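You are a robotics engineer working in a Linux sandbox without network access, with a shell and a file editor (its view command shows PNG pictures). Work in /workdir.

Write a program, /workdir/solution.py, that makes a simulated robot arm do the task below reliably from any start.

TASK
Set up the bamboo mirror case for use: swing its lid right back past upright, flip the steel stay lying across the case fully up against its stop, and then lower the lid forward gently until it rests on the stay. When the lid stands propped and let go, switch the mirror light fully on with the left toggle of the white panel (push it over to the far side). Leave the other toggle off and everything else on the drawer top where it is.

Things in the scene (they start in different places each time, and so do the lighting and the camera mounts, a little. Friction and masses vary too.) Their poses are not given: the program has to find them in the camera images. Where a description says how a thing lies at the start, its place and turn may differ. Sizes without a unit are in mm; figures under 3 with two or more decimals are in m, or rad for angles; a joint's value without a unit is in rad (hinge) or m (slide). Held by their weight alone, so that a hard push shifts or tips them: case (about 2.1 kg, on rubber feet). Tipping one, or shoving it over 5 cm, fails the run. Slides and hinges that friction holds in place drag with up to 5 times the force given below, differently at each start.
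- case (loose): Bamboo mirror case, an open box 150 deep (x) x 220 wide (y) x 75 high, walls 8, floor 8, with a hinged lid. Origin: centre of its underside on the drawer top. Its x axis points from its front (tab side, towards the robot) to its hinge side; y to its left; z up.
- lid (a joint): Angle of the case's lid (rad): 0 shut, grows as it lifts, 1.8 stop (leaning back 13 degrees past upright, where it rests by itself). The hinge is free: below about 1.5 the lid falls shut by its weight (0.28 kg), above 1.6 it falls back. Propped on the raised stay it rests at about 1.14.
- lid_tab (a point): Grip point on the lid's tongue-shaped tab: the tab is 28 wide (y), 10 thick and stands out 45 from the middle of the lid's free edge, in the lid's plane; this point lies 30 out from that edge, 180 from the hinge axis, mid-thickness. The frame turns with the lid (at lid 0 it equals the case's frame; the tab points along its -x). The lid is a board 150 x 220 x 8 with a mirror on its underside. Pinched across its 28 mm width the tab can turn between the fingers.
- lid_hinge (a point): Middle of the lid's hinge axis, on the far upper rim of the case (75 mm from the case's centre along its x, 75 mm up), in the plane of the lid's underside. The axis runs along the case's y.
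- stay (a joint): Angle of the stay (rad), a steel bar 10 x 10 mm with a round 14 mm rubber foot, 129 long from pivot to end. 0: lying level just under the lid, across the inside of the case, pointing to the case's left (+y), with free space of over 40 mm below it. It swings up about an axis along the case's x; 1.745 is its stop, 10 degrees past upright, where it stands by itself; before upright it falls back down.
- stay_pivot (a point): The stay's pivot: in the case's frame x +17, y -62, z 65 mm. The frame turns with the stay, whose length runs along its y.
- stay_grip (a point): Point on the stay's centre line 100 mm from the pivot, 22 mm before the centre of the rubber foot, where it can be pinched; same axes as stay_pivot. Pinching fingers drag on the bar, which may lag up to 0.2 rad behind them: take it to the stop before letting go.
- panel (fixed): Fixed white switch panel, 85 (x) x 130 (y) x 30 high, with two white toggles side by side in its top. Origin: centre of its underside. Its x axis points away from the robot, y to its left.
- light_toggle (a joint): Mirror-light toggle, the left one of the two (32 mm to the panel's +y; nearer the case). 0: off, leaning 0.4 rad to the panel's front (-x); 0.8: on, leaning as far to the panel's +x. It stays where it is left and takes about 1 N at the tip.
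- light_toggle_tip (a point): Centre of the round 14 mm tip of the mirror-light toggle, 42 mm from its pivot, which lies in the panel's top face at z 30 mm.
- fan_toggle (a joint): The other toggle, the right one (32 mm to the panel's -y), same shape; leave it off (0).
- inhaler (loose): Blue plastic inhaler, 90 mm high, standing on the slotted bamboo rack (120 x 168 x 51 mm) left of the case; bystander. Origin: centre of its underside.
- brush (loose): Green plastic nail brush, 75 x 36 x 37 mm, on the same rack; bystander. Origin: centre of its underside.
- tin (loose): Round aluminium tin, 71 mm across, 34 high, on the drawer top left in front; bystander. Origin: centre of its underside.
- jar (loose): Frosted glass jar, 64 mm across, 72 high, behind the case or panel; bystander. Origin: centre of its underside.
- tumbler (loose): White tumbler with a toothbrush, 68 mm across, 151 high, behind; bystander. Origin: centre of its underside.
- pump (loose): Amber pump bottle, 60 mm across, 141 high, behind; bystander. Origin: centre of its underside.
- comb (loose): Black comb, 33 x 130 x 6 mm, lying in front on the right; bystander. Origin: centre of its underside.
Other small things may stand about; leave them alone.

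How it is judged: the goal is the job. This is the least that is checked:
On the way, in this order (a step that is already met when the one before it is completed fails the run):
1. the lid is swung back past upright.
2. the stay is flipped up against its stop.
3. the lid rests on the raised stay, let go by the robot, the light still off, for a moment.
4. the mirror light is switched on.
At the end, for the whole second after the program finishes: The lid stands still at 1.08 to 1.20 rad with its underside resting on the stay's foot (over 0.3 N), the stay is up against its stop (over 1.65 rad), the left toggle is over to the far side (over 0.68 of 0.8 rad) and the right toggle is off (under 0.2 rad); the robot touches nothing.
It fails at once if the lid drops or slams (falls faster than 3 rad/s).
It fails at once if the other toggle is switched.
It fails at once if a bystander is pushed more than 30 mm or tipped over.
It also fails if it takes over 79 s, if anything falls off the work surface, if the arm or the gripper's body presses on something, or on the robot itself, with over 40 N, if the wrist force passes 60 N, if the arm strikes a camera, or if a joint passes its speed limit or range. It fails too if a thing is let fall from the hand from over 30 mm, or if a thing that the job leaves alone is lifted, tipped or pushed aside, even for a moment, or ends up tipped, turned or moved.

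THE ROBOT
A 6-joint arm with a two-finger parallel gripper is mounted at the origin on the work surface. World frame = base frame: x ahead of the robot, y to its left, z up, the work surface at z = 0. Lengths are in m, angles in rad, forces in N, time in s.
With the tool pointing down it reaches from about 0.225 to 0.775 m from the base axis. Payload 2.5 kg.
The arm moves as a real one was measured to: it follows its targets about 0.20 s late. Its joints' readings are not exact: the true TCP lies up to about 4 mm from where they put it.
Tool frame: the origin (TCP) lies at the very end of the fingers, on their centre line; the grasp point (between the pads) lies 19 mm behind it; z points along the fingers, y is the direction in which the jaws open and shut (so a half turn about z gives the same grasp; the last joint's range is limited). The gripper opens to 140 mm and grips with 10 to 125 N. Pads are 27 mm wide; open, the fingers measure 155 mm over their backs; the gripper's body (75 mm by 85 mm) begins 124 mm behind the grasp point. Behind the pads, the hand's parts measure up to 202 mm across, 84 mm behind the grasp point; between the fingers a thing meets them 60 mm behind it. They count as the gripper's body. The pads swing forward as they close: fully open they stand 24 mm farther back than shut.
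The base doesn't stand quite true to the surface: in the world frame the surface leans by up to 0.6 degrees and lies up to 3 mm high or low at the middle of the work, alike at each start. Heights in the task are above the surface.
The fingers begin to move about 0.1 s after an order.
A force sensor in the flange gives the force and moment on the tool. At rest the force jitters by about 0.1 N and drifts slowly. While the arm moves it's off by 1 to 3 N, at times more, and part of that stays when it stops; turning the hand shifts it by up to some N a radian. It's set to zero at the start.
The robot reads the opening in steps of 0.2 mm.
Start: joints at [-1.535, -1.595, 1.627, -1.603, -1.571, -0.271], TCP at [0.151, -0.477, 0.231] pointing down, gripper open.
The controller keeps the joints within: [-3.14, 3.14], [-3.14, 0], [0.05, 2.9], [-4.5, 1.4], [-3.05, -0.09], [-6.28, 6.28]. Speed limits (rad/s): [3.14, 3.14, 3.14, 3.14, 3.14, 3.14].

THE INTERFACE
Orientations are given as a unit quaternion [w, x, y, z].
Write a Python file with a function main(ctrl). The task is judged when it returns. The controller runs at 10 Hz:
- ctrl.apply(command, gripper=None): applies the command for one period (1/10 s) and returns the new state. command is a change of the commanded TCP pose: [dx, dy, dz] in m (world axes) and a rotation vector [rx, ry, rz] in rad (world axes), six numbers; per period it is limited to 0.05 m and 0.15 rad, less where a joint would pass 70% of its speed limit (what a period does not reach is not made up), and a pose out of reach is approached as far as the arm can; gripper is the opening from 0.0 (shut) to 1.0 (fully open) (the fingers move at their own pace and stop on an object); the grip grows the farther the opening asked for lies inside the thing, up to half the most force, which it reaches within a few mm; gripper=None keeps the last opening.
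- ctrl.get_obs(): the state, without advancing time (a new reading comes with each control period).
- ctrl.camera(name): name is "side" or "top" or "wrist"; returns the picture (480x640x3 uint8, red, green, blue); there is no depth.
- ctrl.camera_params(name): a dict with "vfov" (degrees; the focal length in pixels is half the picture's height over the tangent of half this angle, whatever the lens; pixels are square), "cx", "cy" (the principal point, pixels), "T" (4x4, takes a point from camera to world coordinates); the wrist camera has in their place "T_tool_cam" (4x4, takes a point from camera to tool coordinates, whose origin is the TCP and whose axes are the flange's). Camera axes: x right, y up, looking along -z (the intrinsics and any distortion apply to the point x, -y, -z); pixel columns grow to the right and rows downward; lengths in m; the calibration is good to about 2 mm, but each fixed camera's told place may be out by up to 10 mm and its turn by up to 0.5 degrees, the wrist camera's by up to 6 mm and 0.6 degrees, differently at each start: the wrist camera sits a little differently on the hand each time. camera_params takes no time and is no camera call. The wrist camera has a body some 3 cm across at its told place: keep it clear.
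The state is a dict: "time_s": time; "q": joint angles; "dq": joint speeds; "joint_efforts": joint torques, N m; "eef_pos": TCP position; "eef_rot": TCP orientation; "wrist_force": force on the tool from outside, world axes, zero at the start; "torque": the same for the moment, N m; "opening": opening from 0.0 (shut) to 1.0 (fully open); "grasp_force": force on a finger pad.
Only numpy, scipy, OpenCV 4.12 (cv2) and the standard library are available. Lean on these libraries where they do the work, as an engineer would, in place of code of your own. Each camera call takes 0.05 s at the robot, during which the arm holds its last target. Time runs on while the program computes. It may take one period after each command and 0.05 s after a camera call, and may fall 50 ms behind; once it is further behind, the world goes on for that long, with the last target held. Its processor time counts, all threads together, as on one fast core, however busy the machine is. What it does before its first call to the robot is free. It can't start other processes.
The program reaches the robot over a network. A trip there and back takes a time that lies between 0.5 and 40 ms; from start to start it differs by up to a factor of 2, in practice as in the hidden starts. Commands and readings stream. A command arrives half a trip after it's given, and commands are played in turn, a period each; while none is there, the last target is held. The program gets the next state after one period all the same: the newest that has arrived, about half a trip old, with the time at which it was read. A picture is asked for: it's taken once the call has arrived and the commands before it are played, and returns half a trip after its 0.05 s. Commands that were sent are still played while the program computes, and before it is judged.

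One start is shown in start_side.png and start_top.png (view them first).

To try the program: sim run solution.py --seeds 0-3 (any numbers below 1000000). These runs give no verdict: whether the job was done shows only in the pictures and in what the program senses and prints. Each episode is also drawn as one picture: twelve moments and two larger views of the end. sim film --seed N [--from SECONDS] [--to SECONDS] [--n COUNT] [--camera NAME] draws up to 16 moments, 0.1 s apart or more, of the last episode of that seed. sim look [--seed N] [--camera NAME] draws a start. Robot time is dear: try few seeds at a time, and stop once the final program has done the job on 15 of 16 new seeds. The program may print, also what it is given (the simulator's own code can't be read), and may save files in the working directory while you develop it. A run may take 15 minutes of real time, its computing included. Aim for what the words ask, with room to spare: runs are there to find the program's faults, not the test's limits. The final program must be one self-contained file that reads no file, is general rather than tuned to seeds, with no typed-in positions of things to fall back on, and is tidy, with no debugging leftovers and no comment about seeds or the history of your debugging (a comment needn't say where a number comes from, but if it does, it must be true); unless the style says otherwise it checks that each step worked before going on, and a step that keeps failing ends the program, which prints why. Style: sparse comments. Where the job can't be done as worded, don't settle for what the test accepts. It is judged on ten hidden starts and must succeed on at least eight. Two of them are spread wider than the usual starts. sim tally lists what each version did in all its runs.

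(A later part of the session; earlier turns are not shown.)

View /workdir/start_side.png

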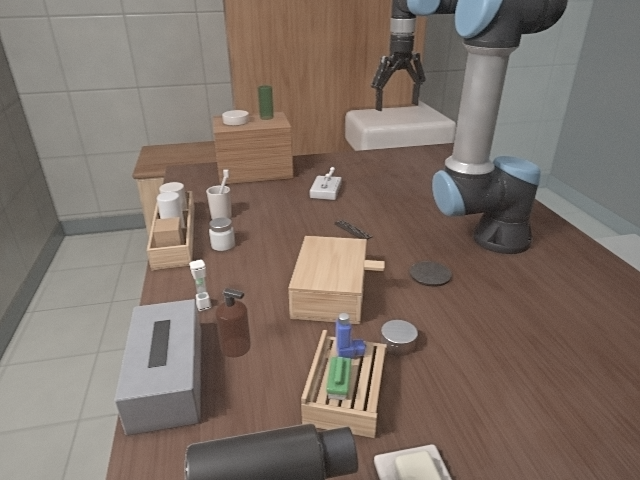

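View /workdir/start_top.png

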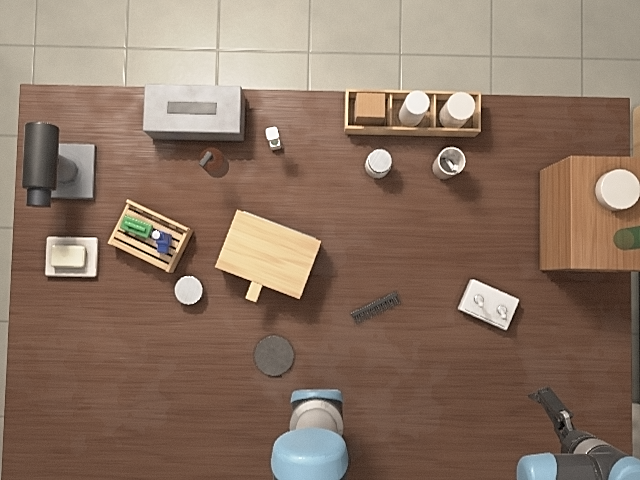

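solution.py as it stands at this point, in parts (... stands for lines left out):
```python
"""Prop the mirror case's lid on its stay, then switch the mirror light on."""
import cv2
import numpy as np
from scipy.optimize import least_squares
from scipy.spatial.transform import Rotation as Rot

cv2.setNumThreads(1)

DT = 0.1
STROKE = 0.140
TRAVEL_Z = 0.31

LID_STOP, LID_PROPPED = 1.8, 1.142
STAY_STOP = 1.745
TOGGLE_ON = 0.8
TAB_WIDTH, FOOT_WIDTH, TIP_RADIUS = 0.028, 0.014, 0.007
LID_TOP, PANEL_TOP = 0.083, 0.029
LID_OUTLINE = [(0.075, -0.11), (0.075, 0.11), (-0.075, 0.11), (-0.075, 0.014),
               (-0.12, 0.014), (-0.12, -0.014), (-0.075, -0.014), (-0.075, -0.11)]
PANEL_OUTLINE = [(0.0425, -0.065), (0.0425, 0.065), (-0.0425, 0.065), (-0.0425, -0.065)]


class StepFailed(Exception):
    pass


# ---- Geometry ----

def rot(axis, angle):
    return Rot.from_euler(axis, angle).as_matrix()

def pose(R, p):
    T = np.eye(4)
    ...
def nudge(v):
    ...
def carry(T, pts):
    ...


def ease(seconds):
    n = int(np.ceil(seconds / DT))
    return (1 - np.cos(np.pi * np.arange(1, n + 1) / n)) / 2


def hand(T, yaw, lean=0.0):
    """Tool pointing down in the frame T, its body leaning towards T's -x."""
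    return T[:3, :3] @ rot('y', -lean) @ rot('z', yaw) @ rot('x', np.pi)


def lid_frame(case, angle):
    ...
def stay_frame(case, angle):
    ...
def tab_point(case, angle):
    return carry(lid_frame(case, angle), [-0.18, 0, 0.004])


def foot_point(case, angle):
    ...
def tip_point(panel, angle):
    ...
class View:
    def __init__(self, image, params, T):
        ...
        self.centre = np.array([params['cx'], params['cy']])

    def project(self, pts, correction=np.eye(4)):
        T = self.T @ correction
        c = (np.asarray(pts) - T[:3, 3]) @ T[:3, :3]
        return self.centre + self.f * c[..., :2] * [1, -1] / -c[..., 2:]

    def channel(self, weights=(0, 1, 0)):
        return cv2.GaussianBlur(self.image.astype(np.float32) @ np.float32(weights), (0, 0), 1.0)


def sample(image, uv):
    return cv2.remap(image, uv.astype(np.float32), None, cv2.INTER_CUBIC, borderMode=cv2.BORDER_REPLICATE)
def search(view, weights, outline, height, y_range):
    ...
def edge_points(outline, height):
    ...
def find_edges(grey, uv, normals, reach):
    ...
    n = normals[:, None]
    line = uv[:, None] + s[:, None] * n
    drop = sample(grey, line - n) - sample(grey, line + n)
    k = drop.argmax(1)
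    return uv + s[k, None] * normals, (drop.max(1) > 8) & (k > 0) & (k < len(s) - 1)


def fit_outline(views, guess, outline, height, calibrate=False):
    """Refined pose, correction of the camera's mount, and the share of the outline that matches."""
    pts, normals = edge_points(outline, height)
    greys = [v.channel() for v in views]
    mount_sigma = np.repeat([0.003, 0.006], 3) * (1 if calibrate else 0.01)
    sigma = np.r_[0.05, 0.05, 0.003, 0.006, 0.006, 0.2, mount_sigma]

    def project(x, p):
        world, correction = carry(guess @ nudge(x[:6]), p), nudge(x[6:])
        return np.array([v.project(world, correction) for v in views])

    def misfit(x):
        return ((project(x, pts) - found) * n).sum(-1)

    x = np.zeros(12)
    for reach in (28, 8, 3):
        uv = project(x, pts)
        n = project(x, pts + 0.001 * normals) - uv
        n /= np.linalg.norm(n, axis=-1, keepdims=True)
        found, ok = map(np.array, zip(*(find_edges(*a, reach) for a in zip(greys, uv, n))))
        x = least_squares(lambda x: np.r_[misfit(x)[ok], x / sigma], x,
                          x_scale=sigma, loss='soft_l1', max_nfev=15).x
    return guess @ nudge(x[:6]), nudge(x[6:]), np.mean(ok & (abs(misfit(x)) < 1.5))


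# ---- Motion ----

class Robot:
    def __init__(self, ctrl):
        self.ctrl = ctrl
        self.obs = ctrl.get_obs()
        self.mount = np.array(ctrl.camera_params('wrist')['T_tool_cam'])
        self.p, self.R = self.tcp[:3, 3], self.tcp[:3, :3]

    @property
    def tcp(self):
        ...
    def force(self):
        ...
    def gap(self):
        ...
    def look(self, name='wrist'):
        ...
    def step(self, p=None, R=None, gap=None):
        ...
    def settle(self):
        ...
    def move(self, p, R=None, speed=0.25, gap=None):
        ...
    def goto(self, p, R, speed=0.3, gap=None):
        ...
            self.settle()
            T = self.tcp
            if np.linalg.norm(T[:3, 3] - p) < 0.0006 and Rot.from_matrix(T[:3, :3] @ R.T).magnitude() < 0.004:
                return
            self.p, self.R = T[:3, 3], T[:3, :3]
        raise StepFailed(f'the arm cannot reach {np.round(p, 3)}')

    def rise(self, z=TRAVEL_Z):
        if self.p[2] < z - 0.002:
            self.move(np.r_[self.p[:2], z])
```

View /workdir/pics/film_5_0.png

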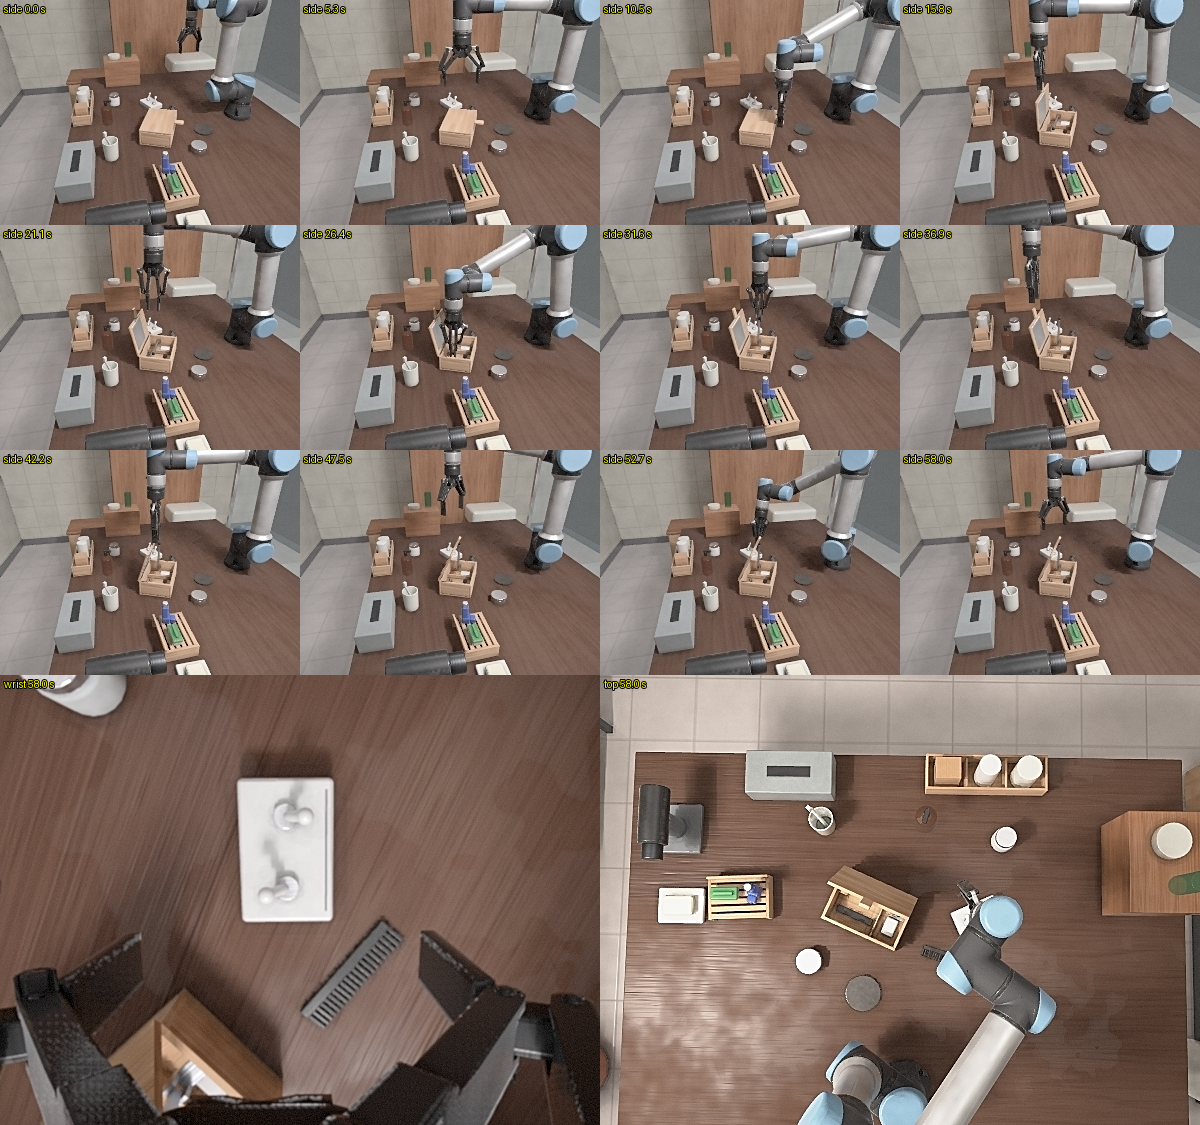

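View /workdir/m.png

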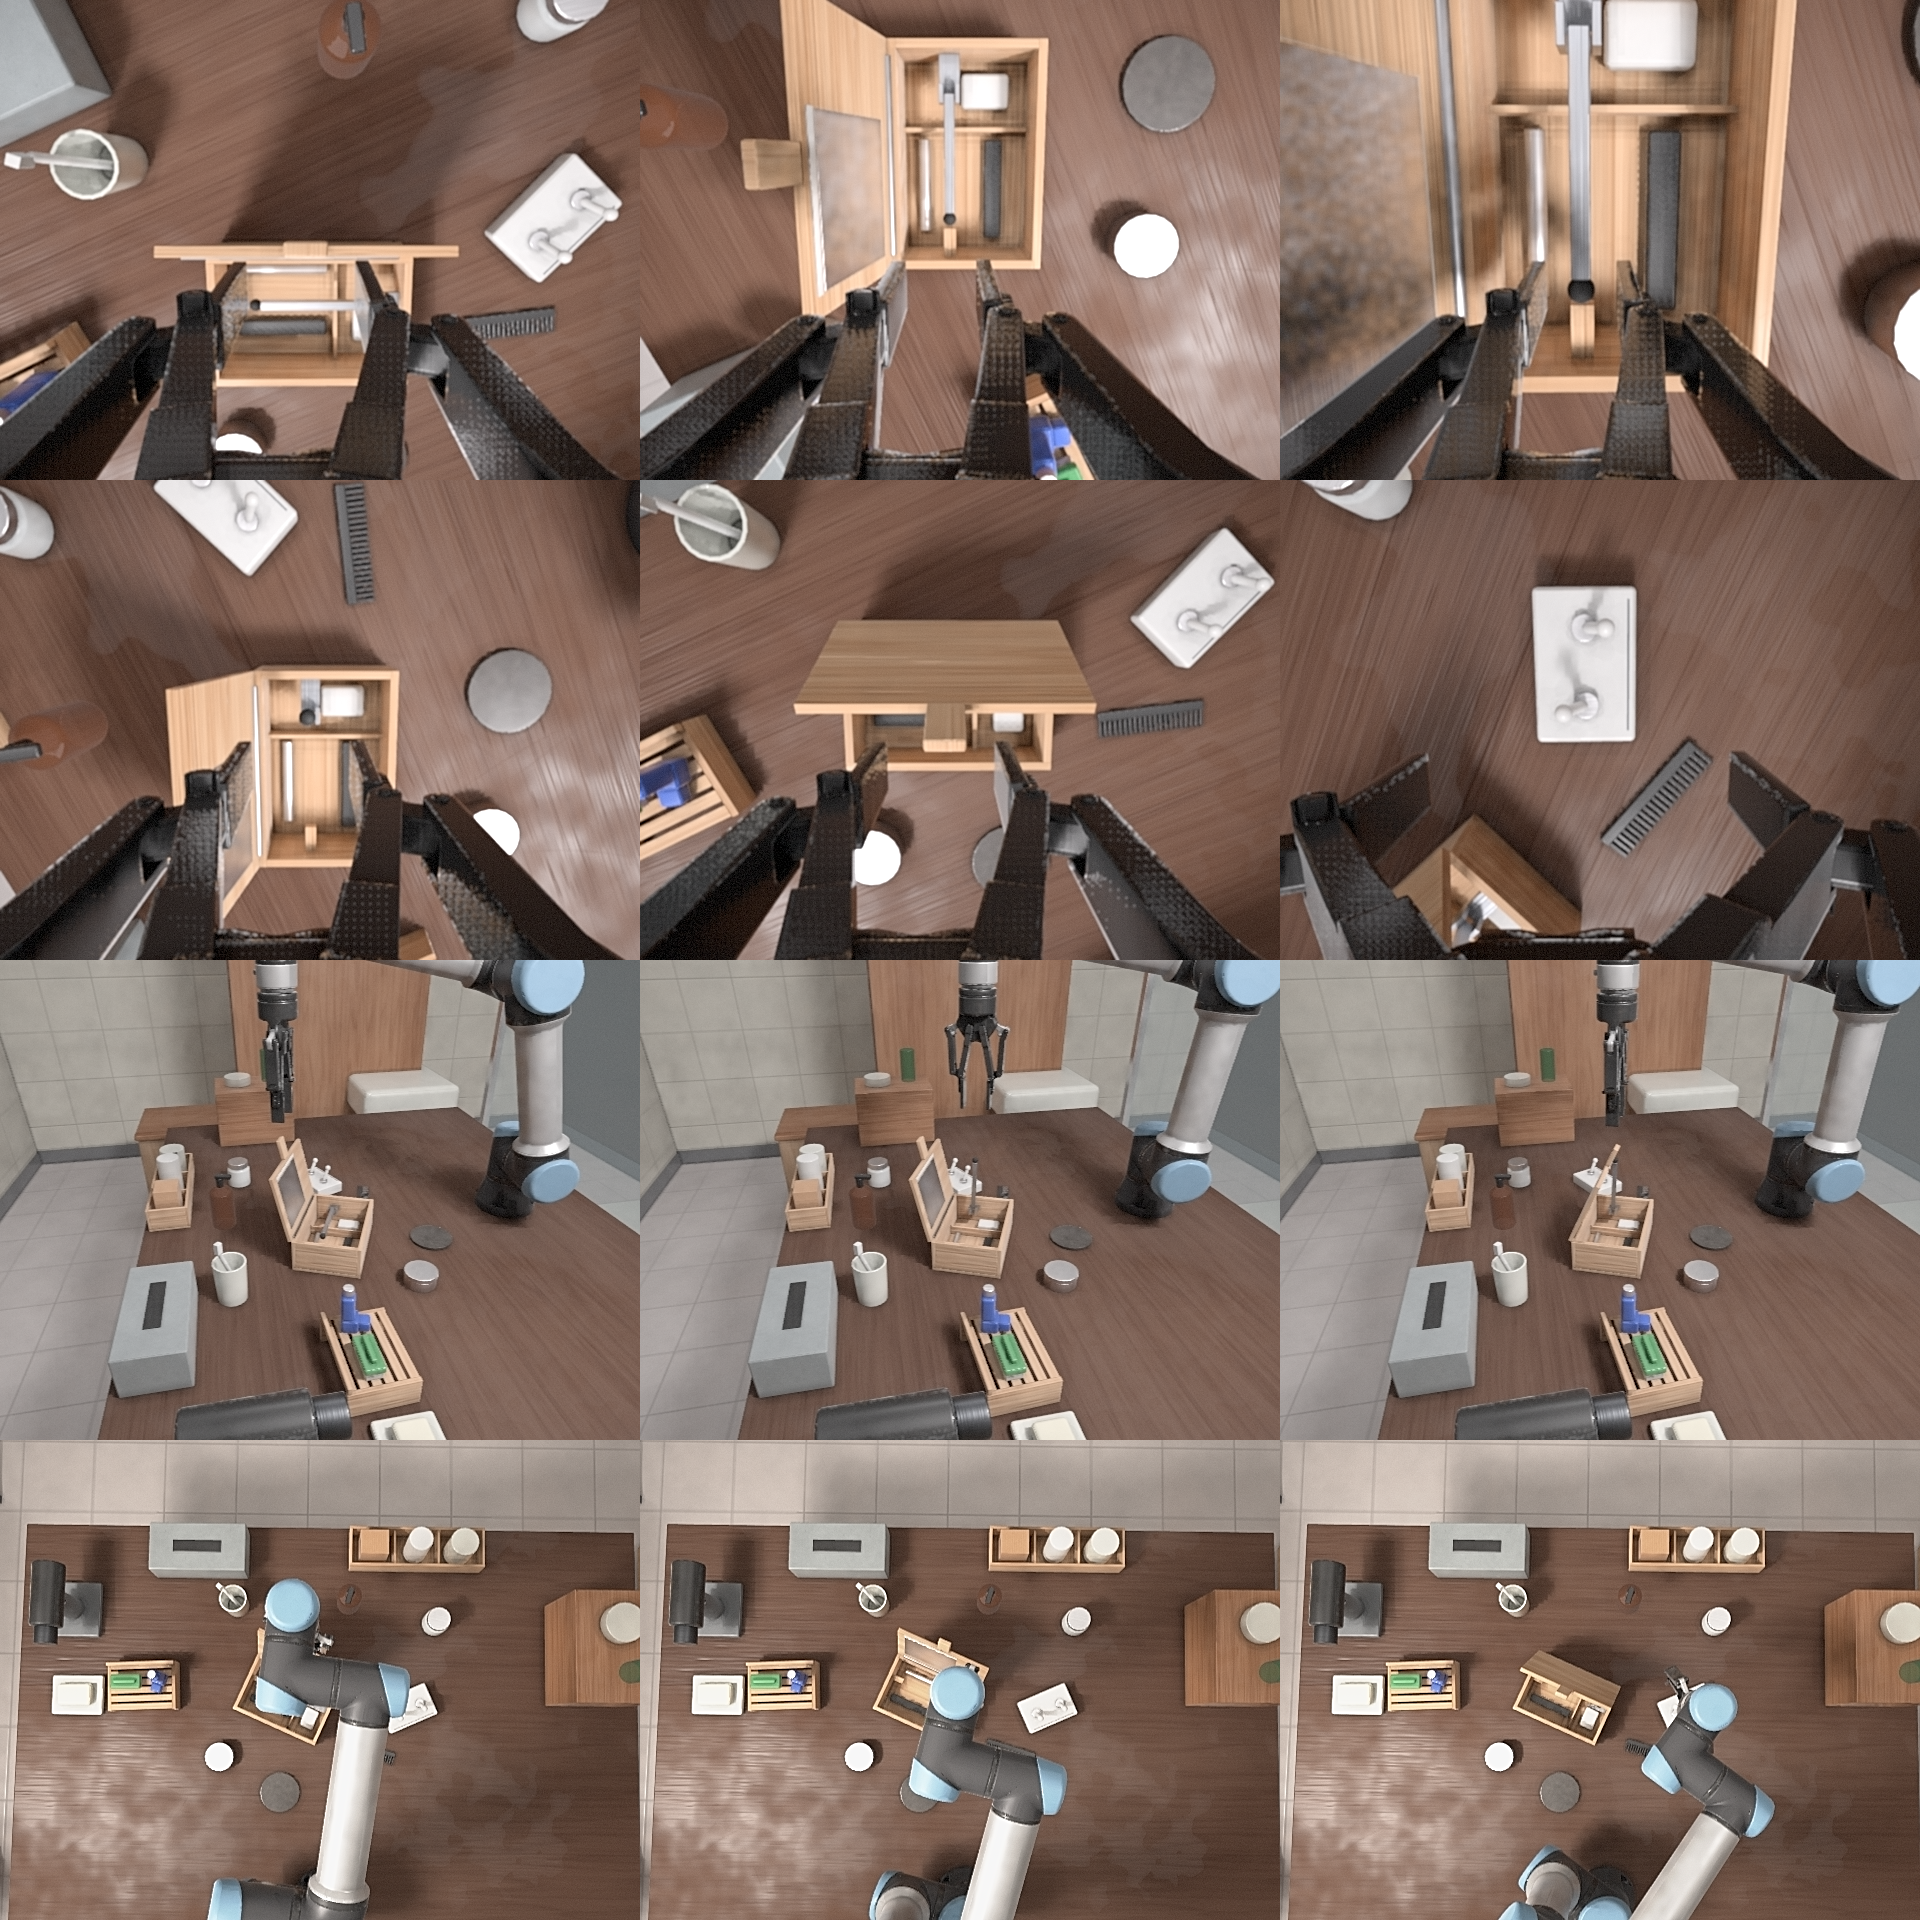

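```bash
cd /workdir; python3 - <<'E'
s=open('solution.py').read()
s=s[:s.index("    def rise(self")]
s=s.replace("TRAVEL_Z = 0.31\n","HAND_LENGTH, WRIST_REACH = 0.34, 0.70\nTRIES = 3\n")
s=s.replace("STROKE = 0.140\n","STROKE, FINGER_THICKNESS = 0.140, 0.0075\n")
s=s.replace("\n\nclass StepFailed","GREEN, BLUE, YELLOWNESS = (0, 1, 0), (0, 0, 1), (0, 1, -1)\n\n\nclass StepFailed")
s=s.replace("weights=(0, 1, 0)","weights=GREEN")
s=s.replace("# ---- Motion ----",'''def lid_angle(view, case):
    """Angle at which the outline of the lid's outer part fits best, or None if the lid is not seen raised."""
    colour = view.channel(YELLOWNESS)
    corners = np.array([(x, y, z) for x in (-0.15, -0.07) for y in (-0.11, 0.11) for z in (0, 0.008)])
    angles, scores = np.arange(0.9, 1.95, 0.01), []
    for angle in angles:
        uv = view.project(carry(lid_frame(case, angle), corners))
        hull = cv2.convexHull(np.float32(uv), returnPoints=False).ravel()
        drops = []
        for i, j in zip(hull, np.roll(hull, -1)):
            side = uv[j] - uv[i]
            length = np.linalg.norm(side)
            if min(i, j) < 4 and length > 8:
                pts = np.linspace(uv[i], uv[j], int(length / 4))[None]
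                out = 3 * np.array([side[1], -side[0]]) / length
                drops.extend((sample(colour, pts - out) - sample(colour, pts + out))[0])
        scores.append(np.mean(drops))
    return angles[np.argmax(scores)] if max(scores) > 6 else None


def darkest_near(view, point):
    window = np.moveaxis(np.mgrid[-3:4, -3:4], 0, -1)
    return sample(view.channel(), view.project(point) + window).min()


# ---- Motion ----''')
s+='''    def look_at(self, target, R, distance, gap=None):
        """Wrist picture with the target clear of the fingers; the hand leans out for far targets."""
        aim = target - 0.04 * R[:, 0]
        radius = np.hypot(*aim[:2])
        lean = np.arcsin(max(radius - WRIST_REACH, 0) / (distance + HAND_LENGTH))
        R = Rot.from_rotvec(lean * np.array([aim[1], -aim[0], 0]) / radius).as_matrix() @ R
        self.goto(aim - distance * R[:, 2], R, gap=gap)
        return self.look()

    def pinch(self, p, R, width, squeeze):
        self.goto(p - 0.05 * R[:, 2], R, gap=width + 0.025)
        self.goto(p, R, speed=0.08)
        for gap in np.r_[np.linspace(width + 0.004, width - squeeze, 5), [width - squeeze] * 2]:
            self.step(gap=gap)
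        while self.obs['grasp_force'] < 6:
            gap -= 0.0003
            if gap < width - 0.004:
                raise StepFailed('nothing between the fingers')
            self.step(gap=gap)
            self.step()

    def let_go(self):
        gap = min(self.gap + 0.03, STROKE)
        for _ in range(4):
            self.step(gap=gap)
        self.move(self.p - 0.075 * self.R[:, 2], speed=0.12)

    def follow(self, path, a, b, free_force):
        """One period along the path from a to b, yielding to forces across it."""
        along = tangent(path, b)
        load = self.force - free_force
        load -= (load @ along) * along
        load *= max(0, 1 - 1.0 / max(np.linalg.norm(load), 1e-6))
        self.step(self.p + path(b) - path(a) + np.clip(2.5e-5 * load, -3e-4, 3e-4))

    def swing(self, path, start, end, seconds, free_force):
        """Carry a pinched thing along its path."""
        angles = start + np.r_[0, ease(seconds)] * (end - start)
        for a, b in zip(angles, angles[1:]):
            self.follow(path, a, b, free_force)
            if self.obs['grasp_force'] < 1:
                raise StepFailed('it slipped from the fingers')

    def creep_to_stop(self, path, start, limit, threshold, free_force=None):
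        """Creep along the path until the resistance rises by the threshold; False if it never does."""
        angles = np.linspace(start, limit, int(np.linalg.norm(path(limit) - path(start)) / 0.0006))
        resistance = []
        for a, b in zip(angles, angles[1:]):
            self.follow(path, a, b, self.force if free_force is None else free_force)
            along = tangent(path, b) * np.sign(b - a)
            resistance.append(-self.force @ along)
            if len(resistance) > 3 and resistance[-1] > np.median(resistance[-14:-3]) + threshold:
                self.step(self.p - ((self.p - self.tcp[:3, 3]) @ along) * along)
                self.step()
                return True
        return False


# ---- The job ----

class Job:
    def __init__(self, ctrl):
        self.robot = Robot(ctrl)
        self.case = self.panel = None

    def survey(self):
        top = self.robot.look('top')
        self.case, case_score = search(top, YELLOWNESS, LID_OUTLINE, LID_TOP, (-0.4, 0.55))
        self.panel, panel_score = search(top, BLUE, PANEL_OUTLINE, PANEL_TOP, (-0.7, self.case[1, 3]))
        if min(case_score, panel_score) < 0.6:
            raise StepFailed('the top camera does not show both the case and the panel')

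    def locate_case(self):
        centre = carry(self.case, [0, 0, LID_TOP])
        views = [self.robot.look_at(centre, hand(self.case, yaw), distance)
                 for yaw, distance in ((-np.pi / 2, 0.19), (0, 0.13))]
        case, correction, match = fit_outline(views, self.case, LID_OUTLINE, LID_TOP, calibrate=True)
        if match < 0.65:
            raise StepFailed(f"only {match:.0%} of the lid's outline was found")
        self.case = case
        self.robot.mount = self.robot.mount @ correction

    def pinch_tab(self, angle):
        beyond = np.hypot(*tab_point(self.case, LID_STOP)[:2]) - WRIST_REACH
        R = hand(self.case, 0, np.arcsin(np.clip(beyond / HAND_LENGTH, 0, 0.5)))
        self.robot.pinch(tab_point(self.case, angle) + 0.015 * R[:, 2], R, TAB_WIDTH, 0.001)

    def look_into_case(self):
        return self.robot.look_at(carry(self.case, [0.017, -0.065, 0.065]), hand(self.case, -np.pi / 2), 0.24, gap=0.06)

    def open_lid(self):
        robot, path, near = self.robot, partial(tab_point, self.case), LID_STOP - 0.04
        try:
            self.pinch_tab(0)
            free = robot.free_force
            robot.swing(path, 0, near, 4.5)
            robot.creep_to_stop(path, near, LID_STOP + 0.06, 1.5)
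        finally:
            robot.let_go()
        angle = lid_angle(self.look_into_case(), self.case)
        if angle is None or angle < 1.65:
            raise StepFailed('the lid is not seen leaning back')
        print(f'lid open at {angle:.2f} rad')

    def raise_stay(self):
        robot, path, near = self.robot, partial(foot_point, self.case), STAY_STOP - 0.05
        R = hand(self.case, -np.pi / 2)
        try:
            # The round foot turns freely between the pads.
            robot.pinch(path(0) + R @ [0.002, 0, 0.011], R, FOOT_WIDTH, 0.002)
            robot.swing(path, 0, near, 3.5)
            robot.creep_to_stop(path, near, STAY_STOP + 0.1, 2.0)
        finally:
            robot.let_go()
        view = self.look_into_case()
        if darkest_near(view, path(STAY_STOP)) > 0.8 * darkest_near(view, path(0)):
            raise StepFailed("the stay's black foot is not seen at the stop")
        print('stay up')

    def prop_lid(self):
        robot, path = self.robot, partial(tab_point, self.case)
        near, limit = LID_PROPPED + 0.035, LID_PROPPED - 0.1
        try:
            self.pinch_tab(LID_STOP)
            robot.swing(path, LID_STOP, near, 2.8)
            if not robot.creep_to_stop(path, near, limit, 1.8):
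                robot.swing(path, limit, LID_STOP - 0.03, 2.8)
                raise StepFailed('the lid did not meet the stay and was put back')
        finally:
            robot.let_go()
        robot.settle()
        angle = lid_angle(robot.look(), self.case)
        if angle is None or abs(angle - LID_PROPPED) > 0.07:
            raise StepFailed('the lid is not seen resting on the stay')
        print(f'lid propped at {angle:.2f} rad')

    def locate_panel(self):
        view = self.robot.look_at(carry(self.panel, [0, 0.01, PANEL_TOP]), hand(self.panel, -np.pi / 2), 0.275, gap=0)
        panel, _, match = fit_outline([view], self.panel, PANEL_OUTLINE, PANEL_TOP)
        if match < 0.65:
            raise StepFailed(f"only {match:.0%} of the panel's outline was found")
        self.panel = panel

    def switch_light_on(self):
        robot, ahead, up = self.robot, self.panel[:3, 0], self.panel[:3, 2]
        # The back of a shut finger pushes; the hand leans sideways, away from the lid.
        R = Rot.from_rotvec(0.15 * ahead).as_matrix() @ hand(self.panel, -np.pi / 2)
        end = tip_point(self.panel, TOGGLE_ON) - (TIP_RADIUS + FINGER_THICKNESS) * ahead - 0.01 * up

        def path(s):
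            return end + s * ahead

        robot.goto(path(-0.044) + 0.05 * up, R, gap=0)
        robot.goto(path(-0.044), R, speed=0.08)
        robot.move(path(-0.008), speed=0.025)
        stopped = robot.creep_to_stop(path, -0.008, 0.008, 7.0)
        robot.move(path(-0.015), speed=0.05)
        robot.move(robot.p + 0.08 * up, speed=0.12)
        robot.settle()
        if not stopped:
            raise StepFailed("the toggle's far stop was not felt")
        print('light on')


def main(ctrl):
    job = Job(ctrl)
    for step in (job.survey, job.locate_case, job.open_lid, job.raise_stay, job.prop_lid,
                 job.locate_panel, job.switch_light_on):
        for _ in range(TRIES):
            try:
                step()
                break
            except StepFailed as why:
                print(f'{step.__name__}: {why}')
        else:
            print(f'giving up: {step.__name__} failed {TRIES} times')
            return
'''
s=s.replace("            free = robot.free_force\n","").replace(", free_force=None","").replace(", self.force if free_force is None else free_force","").replace(", free_force)",")")
s=s.replace('''        along = tangent(path, b)
        load = self.force - free_force
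        load -= (load @ along) * along
        load *= max(0, 1 - 1.0 / max(np.linalg.norm(load), 1e-6))
        self.step(self.p + path(b) - path(a) + np.clip(2.5e-5 * load, -3e-4, 3e-4))
''','''        p = self.p + path(b) - path(a)
        if self.free_force is not None:
            along = tangent(path, b)
            load = self.force - self.free_force
            load -= (load @ along) * along
            load *= 1 - FORCE_DEADBAND / max(np.linalg.norm(load), FORCE_DEADBAND)
            p += np.clip(YIELD_PER_NEWTON * load, -3e-4, 3e-4)
        self.step(p)
''').replace("from a to b, yielding to forces across it.","from a to b; while pinching, yields to forces across it.")
s=s.replace("TRIES = 3\n","FORCE_DEADBAND, YIELD_PER_NEWTON = 1.0, 2.5e-5\nTRIES = 3\n")
s=s.replace("        self.goto(p, R, speed=0.08)\n        for gap","        self.goto(p, R, speed=0.08)\n        self.free_force = self.force\n        for gap")
s=s.replace("    def let_go(self):\n","    def let_go(self):\n        self.free_force = None\n")
s=s.replace("self.tcp[:3, :3]\n\n    @property","self.tcp[:3, :3]\n        self.free_force = None\n\n    @property")
s=s.replace("def hand(T",'''def tangent(path, s):
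    d = path(s + 1e-4) - path(s)
    return d / np.linalg.norm(d)


def hand(T''').replace("import cv2\n","from functools import partial\n\nimport cv2\n")
open('solution.py','w').write(s)
E
cat > tail_probe.py <<'E'

import pickle
_main=main
def main(ctrl):
    np.set_printoptions(precision=1,suppress=True,linewidth=250)
    L=[];V=[];J=[]
    st=Robot.step
    def step(s,*a,**k): st(s,*a,**k); L.append((s.obs,s.p))
    Robot.step=step
    lk=Robot.look
    def look(s,*a): v=lk(s,*a); V.append(v.__dict__); return v
    Robot.look=look
    ji=Job.__init__
    def init(s,c): ji(s,c); J.append(s)
    Job.__init__=init
    sw=Robot.swing
    def swing(s,path,a,b,t):
        n=len(L); o=s.p-path(a); sw(s,path,a,b,t)
        F=np.array([l[0]['wrist_force']-s.free_force for l in L[n:]])@J[0].case[:3,:3]
        print('  swing t',round(s.obs['time_s'],1),'maxF',abs(F).max(0),'endF',F[-1],'give',(s.p-path(b)-o)@J[0].case[:3,:3]*1e3,'grip',round(L[n][0]['grasp_force'],1),round(s.obs['grasp_force'],1))
    Robot.swing=swing
    cr=Robot.creep_to_stop
    def creep(s,path,a,b,t):
        n=len(L); p0=s.p; r=cr(s,path,a,b,t); al=tangent(path,a)*np.sign(b-a)
        F=np.array([-l[0]['wrist_force']@al for l in L[n:]]); k=np.linalg.norm(path(a+1e-3)-path(a))*1e3
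        print('  creep',r,'at',round(a+np.sign(b-a)*((s.p-p0)@al)/k,4),F-F[0]); return r
    Robot.creep_to_stop=creep
    fo=fit_outline
    def f2(v,g,*a,**k):
        r=fo(v,g,*a,**k); print('  fit',r[0][:3,3]*1e3,'d',(r[0]-g)[:2,3]*1e3,Rot.from_matrix(r[0][:3,:3]).as_euler('zyx',degrees=True),'cam',r[1][:3,3]*1e3,round(r[2],2)); return r
    globals()['fit_outline']=f2
    _main(ctrl)
    j=J[0]; j.robot.look('side'); j.robot.look()
    print('  min q3',round(min(l[0]['q'][2] for l in L),2))
    pickle.dump((j.case,j.panel,V,L),open(f'd/r_{j.case[0,3]:.3f}_{j.case[1,3]:.3f}.pk','wb'))
E
cat solution.py tail_probe.py > probe.py; sim run probe.py --seeds 1-3
```

```text
seed 1: ran (43.86 s, 0.44 s of it while the program computed)
  peaks (forces smoothed over 0.04 s; joint_speed as a share of its limit): {'wrist_N': 6.05, 'joint_speed': 0.5}
  printed:
      fit [622.1  78.8   0.5] d [ 12.1 -13.2] [18.7 -0.2  0.1] cam [ 2.9  2.3 -0.1] 1.0
      swing t 14.1 maxF [2.4 3.  4.4] endF [ 0.1 -2.2  3.9] give [ 0.6 -1.1  0.6] grip 12.0 13.5
      creep True at 1.8521 [ 0.   0.5  0.4  0.4  0.2  0.3  0.3  0.3  0.4  0.6  0.3 -0.2  0.  -0.   0.2 -0.  -0.   0.1  0.3  0.4  0.4 -0.   0.   0.3 -0.   0.1  0.4  3.7  4.6  4.6]
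    lid open at 1.80 rad
      swing t 27.9 maxF [2.6 0.9 1.4] endF [-1.1  0.   0.3] give [-0.8 -0.   0.1] grip 7.6 7.6
      creep True at 1.7608 [ 0.   0.1 -0.  -0.2 -0.6 -0.2 -0.3  0.2 -0.2 -0.1  0.  -0.1  0.4  0.2  2.8  4.8  3.3]
    raise_stay: the stay's black foot is not seen at the stop
    raise_stay: nothing between the fingers
    raise_stay: nothing between the fingers
    giving up: raise_stay failed 3 times
      min q3 0.79
seed 2: ran (36.89 s, 0.43 s of it while the program computed)
  peaks (forces smoothed over 0.04 s; joint_speed as a share of its limit): {'wrist_N': 8.83, 'joint_speed': 0.49}
  printed:
      fit [636.3 101.9  -0.1] d [-1.7 -2.1] [-10.1  -0.1  -0.1] cam [-1.1  3.   0.5] 1.0
      swing t 15.0 maxF [2.9 7.  4.7] endF [-0.1  0.2  4.1] give [ 0.6 -1.6  0.6] grip 12.5 13.6
      creep True at 1.8516 [ 0.  -0.4 -0.5 -0.6 -0.2 -0.3 -0.7 -0.7 -0.5 -0.5 -0.2 -0.8 -0.7 -0.8 -0.9 -0.6 -0.7 -1.  -0.9 -0.9 -0.8 -0.6 -0.8 -0.6 -1.  -0.9 -1.2  4.   4.   3.9]
    open_lid: the lid is not seen leaning back
    open_lid: nothing between the fingers
    open_lid: nothing between the fingers
    giving up: open_lid failed 3 times
      min q3 0.82
seed 3: ran (54.84 s, 0.46 s of it while the program computed)
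  peaks (forces smoothed over 0.04 s; joint_speed as a share of its limit): {'wrist_N': 11.97, 'joint_speed': 0.5}
  printed:
      fit [579.9 -37.5   1.8] d [5.9 6.5] [14.3 -0.1  0.1] cam [-0.4 -0.1 -1.9] 1.0
      swing t 13.6 maxF [1.9 1.3 4.3] endF [-0.3 -0.4  3.3] give [ 0.6 -0.1  0.3] grip 11.7 13.1
      creep True at 1.8451 [ 0.   0.8  0.8  0.6  0.7  0.7  0.5  0.3  0.5  0.7  0.8  0.6  0.9  0.6  1.   0.4  0.6  0.5  0.6  0.2  0.  -0.1  0.2  0.3  0.2  2.5  4.9  3.9]
    lid open at 1.79 rad
      swing t 27.2 maxF [6.5 1.7 3.1] endF [-1.   0.1  0.5] give [-1.3  0.1  0.1] grip 7.7 7.5
      creep True at 1.7608 [ 0.  -0.   0.1 -0.3 -0.3 -0.1 -0.2 -0.3 -0.2  0.  -0.2  0.1  0.1  0.1  3.   5.3  3.6]
    stay up
      swing t 38.7 maxF [1.6 1.9 3.8] endF [-0.4  0.1  3.2] give [-0.2 -0.1  0.7] grip 12.1 12.5
      creep True at 1.1173 [ 0.  -0.1 -0.1  0.1  0.4  0.1  0.3 -0.   0.2  0.1  0.2 -0.3  0.1  0.1 -0.4 -0.3 -0.4 -0.3  0.6  2.3  3.4  2.2]
    lid propped at 1.14 rad
      fit [ 440.9 -308.9    1.8] d [2.9 7.1] [-18.  -0.  -0.] cam [-0.  0. -0.] 1.0
      creep True at -0.0006 [ 0.   0.1  0.1  0.1  0.1  0.5  0.7  0.7  0.6  0.6  0.5  0.5  2.9  5.4  8.3 10.8  7.4]
    light on
      min q3 0.71
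seed 1 drawn, picture: /workdir/pics/film_8_1.png
seed 2 drawn, picture: /workdir/pics/film_8_2.png
seed 3 drawn, picture: /workdir/pics/film_8_3.png
3 run
```

```bash
cd /workdir; cat > v.py <<'E'
from solution import *
import pickle,glob
def load(f):
    c,p,V,L=pickle.load(open(f,'rb')); W=[]
    for d in V:
        v=View.__new__(View); v.__dict__=d; W.append(v)
    return c,p,W,L
def draw(v,c,a):
    im=v.image[...,::-1].copy()
    for p in [foot_point(c,0),foot_point(c,1.745)]: cv2.circle(im,tuple(v.project(p).round().astype(int).tolist()),12,(0,255,0))
    for p in carry(lid_frame(c,a),[(x,y,z) for x in(-.15,-.07) for y in(-.11,.11) for z in(0,.008)]): cv2.circle(im,tuple(v.project(p).round().astype(int).tolist()),2,(255,0,0))
    return im
if __name__=='__main__':
    R=[]
    for f in sorted(glob.glob('d/r_*')):
        c,p,V,L=load(f); R.append(np.vstack([draw(v,c,1.8) for v in V[3:5]]))
    cv2.imwrite('m.png',np.hstack(R))
E
python3 v.py
```

View /workdir/m.png

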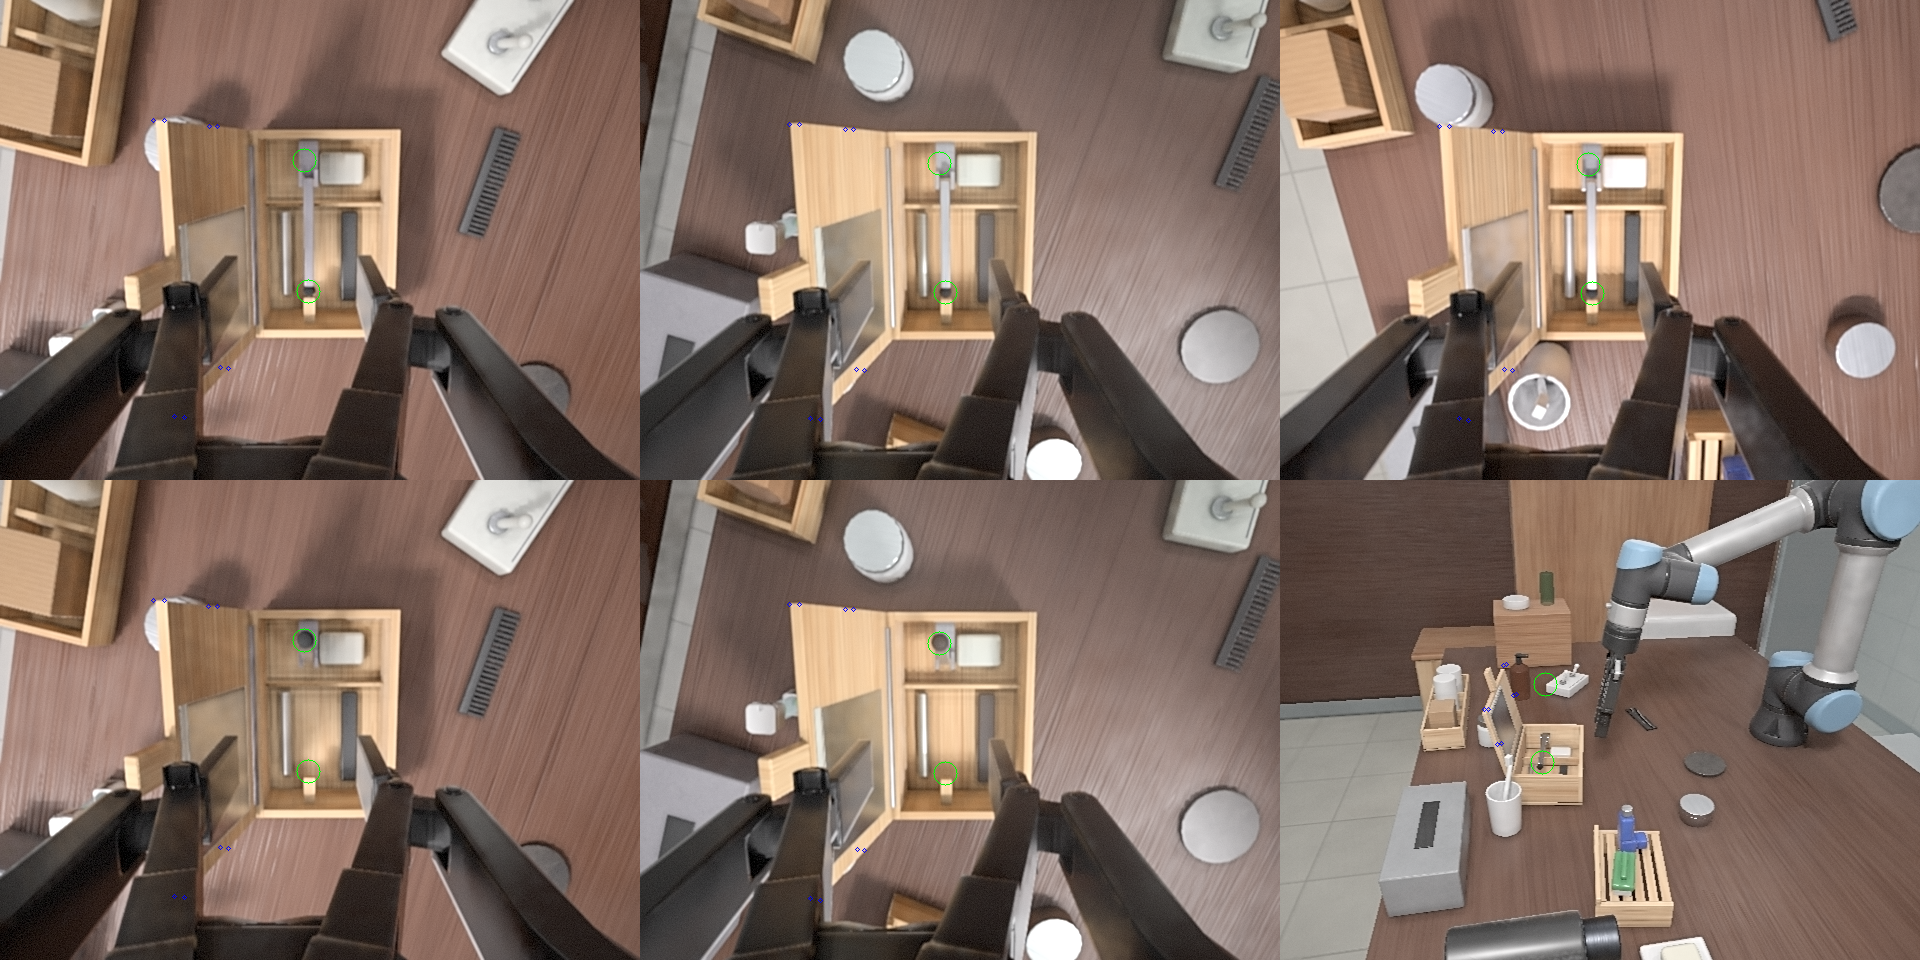

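```bash
cd /workdir; python3 - <<'E'
s=open('solution.py').read()
a=s.index("def lid_angle"); b=s.index("# ---- Motion")
s=s[:a]+'''def lid_contrast(colour, view, case, angle):
    """How far the outer part of the lid, if it stood at this angle, stands out from what is behind it."""
    corners = [(x, y, z) for x in (-0.15, -0.07) for y in (-0.11, 0.11) for z in (0, 0.008)]
    uv = view.project(carry(lid_frame(case, angle), corners))
    hull = cv2.convexHull(np.float32(uv), returnPoints=False).ravel()
    drops = [0.0]
    for i, j in zip(hull, np.roll(hull, -1)):
        side = uv[j] - uv[i]
        length = np.linalg.norm(side)
        if min(i, j) < 4 and length > 8:
            pts = np.linspace(uv[i], uv[j], int(length / 4))[None]
            out = 3 * np.array([side[1], -side[0]]) / length
            seen = (pts[..., 1] > 3) & (pts[..., 1] < FINGER_ROW)
            drops.extend((sample(colour, pts - out) - sample(colour, pts + out))[seen])
    return np.mean(drops)


def lid_angle(view, case, expected):
    """The lid's angle, or None if it is not seen near the expected one."""
    colour = view.channel(BAMBOO)
    angles = expected + np.linspace(-0.08, 0.08, 17)
    scores = [lid_contrast(colour, view, case, a) for a in angles]
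    return angles[np.argmax(scores)] if max(scores) > 25 else None


def stay_has_left(before, after, case):
    """Whether the picture has changed where the stay lay."""
    bar = carry(stay_frame(case, 0), np.linspace([0, 0.04, 0], [0, 0.122, 0], 30))[None]
    old, new = (np.float32(sample(v.image, v.project(bar))) for v in (before, after))
    return np.linalg.norm(new - old, axis=-1).mean() > 20


'''+s[b:]
s=s.replace("GREEN, BLUE, YELLOWNESS = (0, 1, 0), (0, 0, 1), (0, 1, -1)","GREEN, BLUE, YELLOW, BAMBOO = (0, 1, 0), (0, 0, 1), (0, 1, -1), (0, 2, -1)\nFINGER_ROW = 255  # the fingers show below this row of the wrist picture").replace("YELLOWNESS","YELLOW")
s=s.replace("[-0.18, 0, 0.004]","[-0.185, 0, 0.004]").replace("+ 0.015 * R[:, 2], R, TAB","+ 0.021 * R[:, 2], R, TAB")
s=s.replace("[0.017, -0.065, 0.065]), hand(self.case, -np.pi / 2), 0.24, gap=0.06)","[0.017, 0.01, 0.065]), hand(self.case, -np.pi / 2), 0.24)")
s=s.replace('''        angle = lid_angle(self.look_into_case(), self.case)
        if angle is None or angle < 1.65:''','''        self.open_view = self.look_into_case()
        angle = lid_angle(self.open_view, self.case, LID_STOP)
        if angle is None:''')
s=s.replace('''        view = self.look_into_case()
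        if darkest_near(view, path(STAY_STOP)) > 0.8 * darkest_near(view, path(0)):
            raise StepFailed("the stay's black foot is not seen at the stop")''','''        if not stay_has_left(self.open_view, self.look_into_case(), self.case):
            raise StepFailed('the stay is seen lying in the case')''')
s=s.replace('''lid_angle(robot.look(), self.case)
        if angle is None or abs(angle - LID_PROPPED) > 0.07:''','''lid_angle(robot.look(), self.case, LID_PROPPED)
        if angle is None:''').replace("self.case = self.panel = None","self.case = self.panel = self.open_view = None")
open('solution.py','w').write(s)
E
cat > t2.py <<'E'
from v import *
def sc(v,c,e):
    col=v.channel(BAMBOO); A=e+np.linspace(-.08,.08,17); s=[lid_contrast(col,v,c,a) for a in A]; return '%.2f:%.0f'%(A[np.argmax(s)],max(s))
def ch(a,b,c):
    bar = carry(stay_frame(c, 0), np.linspace([0, 0.04, 0], [0, 0.122, 0], 30))[None]
    o,n=(np.float32(sample(v.image, v.project(bar))) for v in (a,b)); return np.linalg.norm(n-o,axis=-1).mean().round()
for f in sorted(glob.glob('d/r_*')):
    c,p,V,L=load(f); print(f,[(sc(v,c,1.8),sc(v,c,1.142)) for v in V[1:6]],ch(V[3],V[4],c))
E
python3 t2.py; rm d/r_*;  cat solution.py tail_probe.py > probe.py; sim run probe.py --seeds 1,2,5,6; python3 t2.py
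```

```text
d/r_0.580_-0.037.pk [('1.77:10', '1.16:8'), ('1.73:1', '1.18:5'), ('1.79:73', '1.09:-1'), ('1.79:74', '1.19:1'), ('1.88:2', '1.14:98')] 63.0
d/r_0.622_0.079.pk [('1.72:5', '1.14:4'), ('1.73:6', '1.18:4'), ('1.79:129', '1.18:17'), ('1.79:130', '1.19:16'), ('1.79:60', '1.19:5')] 76.0
d/r_0.636_0.102.pk [('1.81:8', '1.17:3'), ('1.75:21', '1.22:3'), ('1.80:95', '1.19:27'), ('1.84:75', '1.22:0'), ('1.72:0', '1.06:0')] 204.0
seed 1: ran (53.68 s, 0.44 s of it while the program computed)
  peaks (forces smoothed over 0.04 s; joint_speed as a share of its limit): {'wrist_N': 16.3, 'joint_speed': 0.5}
  printed:
      fit [622.1  78.8   0.5] d [ 12.1 -13.2] [18.7 -0.2  0.1] cam [ 2.9  2.3 -0.1] 1.0
      swing t 14.2 maxF [1.9 3.1 3.6] endF [-0.5 -2.4  0.5] give [ 0.6 -1.  -0.6] grip 12.9 12.9
      creep True at 1.8099 [ 0.   0.  -0.  -0.2 -0.1 -0.2 -0.2 -0.1  0.1 -0.1 -0.5 -0.3 -0.4 -0.2 -0.4 -0.   4.4  4.4  4.5]
    lid open at 1.80 rad
      swing t 26.9 maxF [2.7 1.3 1.7] endF [-1.6  0.2  0.1] give [-0.8 -0.   0. ] grip 7.6 7.6
      creep True at 1.7607 [ 0.  -0.3 -0.3 -0.3 -0.  -0.2  0.  -0.2  0.1 -0.  -0.1 -0.  -0.2 -0.3  2.   4.2  2.8]
    stay up
      swing t 38.3 maxF [1.7 5.4 2.4] endF [0.1 0.1 2. ] give [-0.  -0.9  0.2] grip 12.5 12.9
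      creep True at 1.1357 [ 0.   0.5  0.1  0.1  0.1  0.1  0.6 -0.  -0.   0.1 -0.2  0.   0.   0.9  2.4  3.4  2.4]
    lid propped at 1.14 rad
      fit [ 436.  -247.5   -1.2] d [ 10.  -19.5] [ 8. -0. -0.] cam [ 0. -0.  0.] 1.0
      creep True at -0.0006 [ 0.   0.   0.2  0.5  1.1  1.5  1.5  1.9  2.   1.8  2.5  2.4  2.7  4.4  7.2 10.3 11.9  8.3]
    light on
      min q3 0.83
seed 2: ran (54.97 s, 0.43 s of it while the program computed)
  peaks (forces smoothed over 0.04 s; joint_speed as a share of its limit): {'wrist_N': 14.64, 'joint_speed': 0.49}
  printed:
      fit [636.3 101.9  -0.1] d [-1.7 -2.1] [-10.1  -0.1  -0.1] cam [-1.1  3.   0.5] 1.0
      swing t 15.0 maxF [3.1 7.3 3.7] endF [-0.7  0.2  0.6] give [ 0.6 -1.6 -0.6] grip 13.2 13.0
      creep True at 1.8106 [ 0.  -0.4 -0.5 -0.6 -0.2 -0.2 -0.6 -0.5 -0.4 -0.4 -0.1 -0.7 -0.5 -0.7 -0.8 -0.5  3.5  3.6  3.9]
    lid open at 1.80 rad
      swing t 27.7 maxF [3.2 0.7 1.7] endF [ 1.9  0.2 -0.4] give [-0.2 -0.  -0.1] grip 7.7 7.6
      creep True at 1.7589 [ 0.  -0.2  0.1  0.2  0.  -0.3  0.2  0.  -0.2 -0.2 -0.1  0.1 -0.   1.   3.4  4.9  3.6]
    stay up
      swing t 39.2 maxF [2.2 5.7 2.3] endF [-0.1 -1.3  2.3] give [-0.1 -1.3  0.4] grip 12.7 13.1
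      creep True at 1.1329 [ 0.   0.4  0.3  0.2  0.2  0.2 -0.1 -0.1  0.1  0.2  0.2  0.5  0.1  0.4  1.9  3.4  4.5  3.1]
    lid propped at 1.14 rad
      fit [ 532.7 -371.4    0.5] d [-1.3 -3.4] [-37.1  -0.   -0. ] cam [ 0.  0. -0.] 1.0
      creep True at -0.0003 [ 0.  -0.   0.1  0.6  0.3  0.9  1.1  1.5  1.4  1.8  1.9  1.8  1.9  2.5  4.7  8.7 10.7  7.2]
    light on
      min q3 0.82
seed 5: ran (53.88 s, 0.43 s of it while the program computed)
  peaks (forces smoothed over 0.04 s; joint_speed as a share of its limit): {'wrist_N': 14.25, 'joint_speed': 0.51}
  printed:
      fit [451.3 226.5  -0.2] d [1.3 2.5] [-10.1  -0.3  -0. ] cam [-1.1 -3.7 -0.2] 1.0
      swing t 15.0 maxF [2.  7.1 5.2] endF [-0.9 -0.2  0.7] give [ 0.6 -1.4 -0.7] grip 13.3 12.9
      creep True at 1.8139 [ 0.   0.1 -0.2 -0.5  0.1 -0.3 -0.3 -0.5  0.1 -0.4 -0.1 -0.6 -0.4 -0.3 -0.7 -0.4 -0.3  3.4  4.4  4.5]
    lid open at 1.80 rad
      swing t 27.8 maxF [3.1 1.4 1.6] endF [ 1.6  0.3 -0.4] give [ 0.  -0.  -0.1] grip 7.7 7.6
      creep True at 1.7581 [0.  0.4 0.2 0.5 0.6 0.1 0.5 0.4 0.1 0.1 0.4 0.  0.1 1.4 4.8 6.6 4.5]
    stay up
      swing t 39.3 maxF [2.1 5.9 2.7] endF [-0.2 -0.2  2.3] give [-0.1 -1.3  0.6] grip 12.7 13.1
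      creep True at 1.1326 [ 0.  -0.  -0.5 -0.1 -0.2 -0.  -0.3 -0.1 -0.2 -0.3 -0.2 -0.1 -0.2 -0.1  1.   2.6  3.7  2.9]
    lid propped at 1.14 rad
      fit [ 572.5 -359.    -0.2] d [ 6.5 -3. ] [ 6.7 -0.  -0. ] cam [ 0. -0.  0.] 1.0
      creep True at -0.0011 [ 0.   0.3  0.3  0.8  1.   1.3  1.5  1.4  1.3  1.8  1.7  2.2  4.2  6.3  9.2 10.9  7.6]
    light on
      min q3 1.02
seed 6: ran (51.77 s, 0.42 s of it while the program computed)
  peaks (forces smoothed over 0.04 s; joint_speed as a share of its limit): {'wrist_N': 10.94, 'joint_speed': 0.5}
  printed:
      fit [619.1   6.5   2.3] d [5.1 2.5] [-27.7  -0.2   0. ] cam [-1.4  1.  -2. ] 0.96
      swing t 13.9 maxF [2.  3.  4.1] endF [-0.5 -2.1  0.8] give [ 0.6 -1.  -0.7] grip 12.6 12.7
      creep True at 1.8137 [ 0.   0.2 -0.  -0.   0.  -0.1  0.3 -0.1  0.   0.5  0.2 -0.1 -0.3 -0.1 -0.3 -0.3 -0.2  4.2  4.1  4.3]
    lid open at 1.80 rad
      swing t 26.7 maxF [1.  1.7 1.4] endF [-1.   0.4  0.7] give [-0. -0.  0.] grip 7.4 7.5
      creep True at 1.7588 [ 0.  -0.1 -0.  -0.4 -0.4 -0.3 -0.2 -0.2 -0.1 -0.1 -0.3 -0.3 -0.6  0.7  3.1  4.9  3.4]
    stay up
      swing t 38.2 maxF [2.  5.8 2.3] endF [-0.2  0.9  2. ] give [-0.1 -0.8  0.3] grip 12.2 12.5
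      creep True at 1.1331 [ 0.  -0.3 -0.4 -0.4  0.1 -0.2 -0.1 -0.5 -0.7 -0.3 -0.5 -0.6 -0.5  0.1  1.1  3.   4.   3. ]
    lid propped at 1.14 rad
      fit [ 648.  -233.8    0.8] d [6.  2.2] [23.4 -0.  -0. ] cam [ 0.  0. -0.] 1.0
      creep True at -0.0008 [ 0.  -0.1 -0.2 -0.2  0.3  0.5  0.5  0.5  0.5  0.5  0.6  0.7  3.2  5.3  7.5  9.4  6.5]
    light on
      min q3 0.77
seed 1 drawn, picture: /workdir/pics/film_12_1.png
seed 2 drawn, picture: /workdir/pics/film_12_2.png
seed 5 drawn, picture: /workdir/pics/film_12_5.png
seed 6 drawn, picture: /workdir/pics/film_12_6.png
4 run
d/r_0.451_0.226.pk [('1.88:2', '1.13:5'), ('1.84:4', '1.08:18'), ('1.80:107', '1.17:3'), ('1.80:104', '1.11:9'), ('1.88:1', '1.14:60')] 77.0
d/r_0.619_0.007.pk [('1.80:9', '1.22:5'), ('1.72:2', '1.16:4'), ('1.80:54', '1.19:4'), ('1.80:53', '1.20:8'), ('1.74:3', '1.14:70')] 68.0
d/r_0.622_0.079.pk [('1.72:5', '1.14:4'), ('1.73:6', '1.18:4'), ('1.80:112', '1.18:2'), ('1.80:109', '1.10:9'), ('1.72:7', '1.14:69')] 67.0
d/r_0.636_0.102.pk [('1.81:8', '1.17:3'), ('1.75:21', '1.22:3'), ('1.80:76', '1.19:10'), ('1.80:78', '1.20:12'), ('1.73:5', '1.14:79')] 96.0
```

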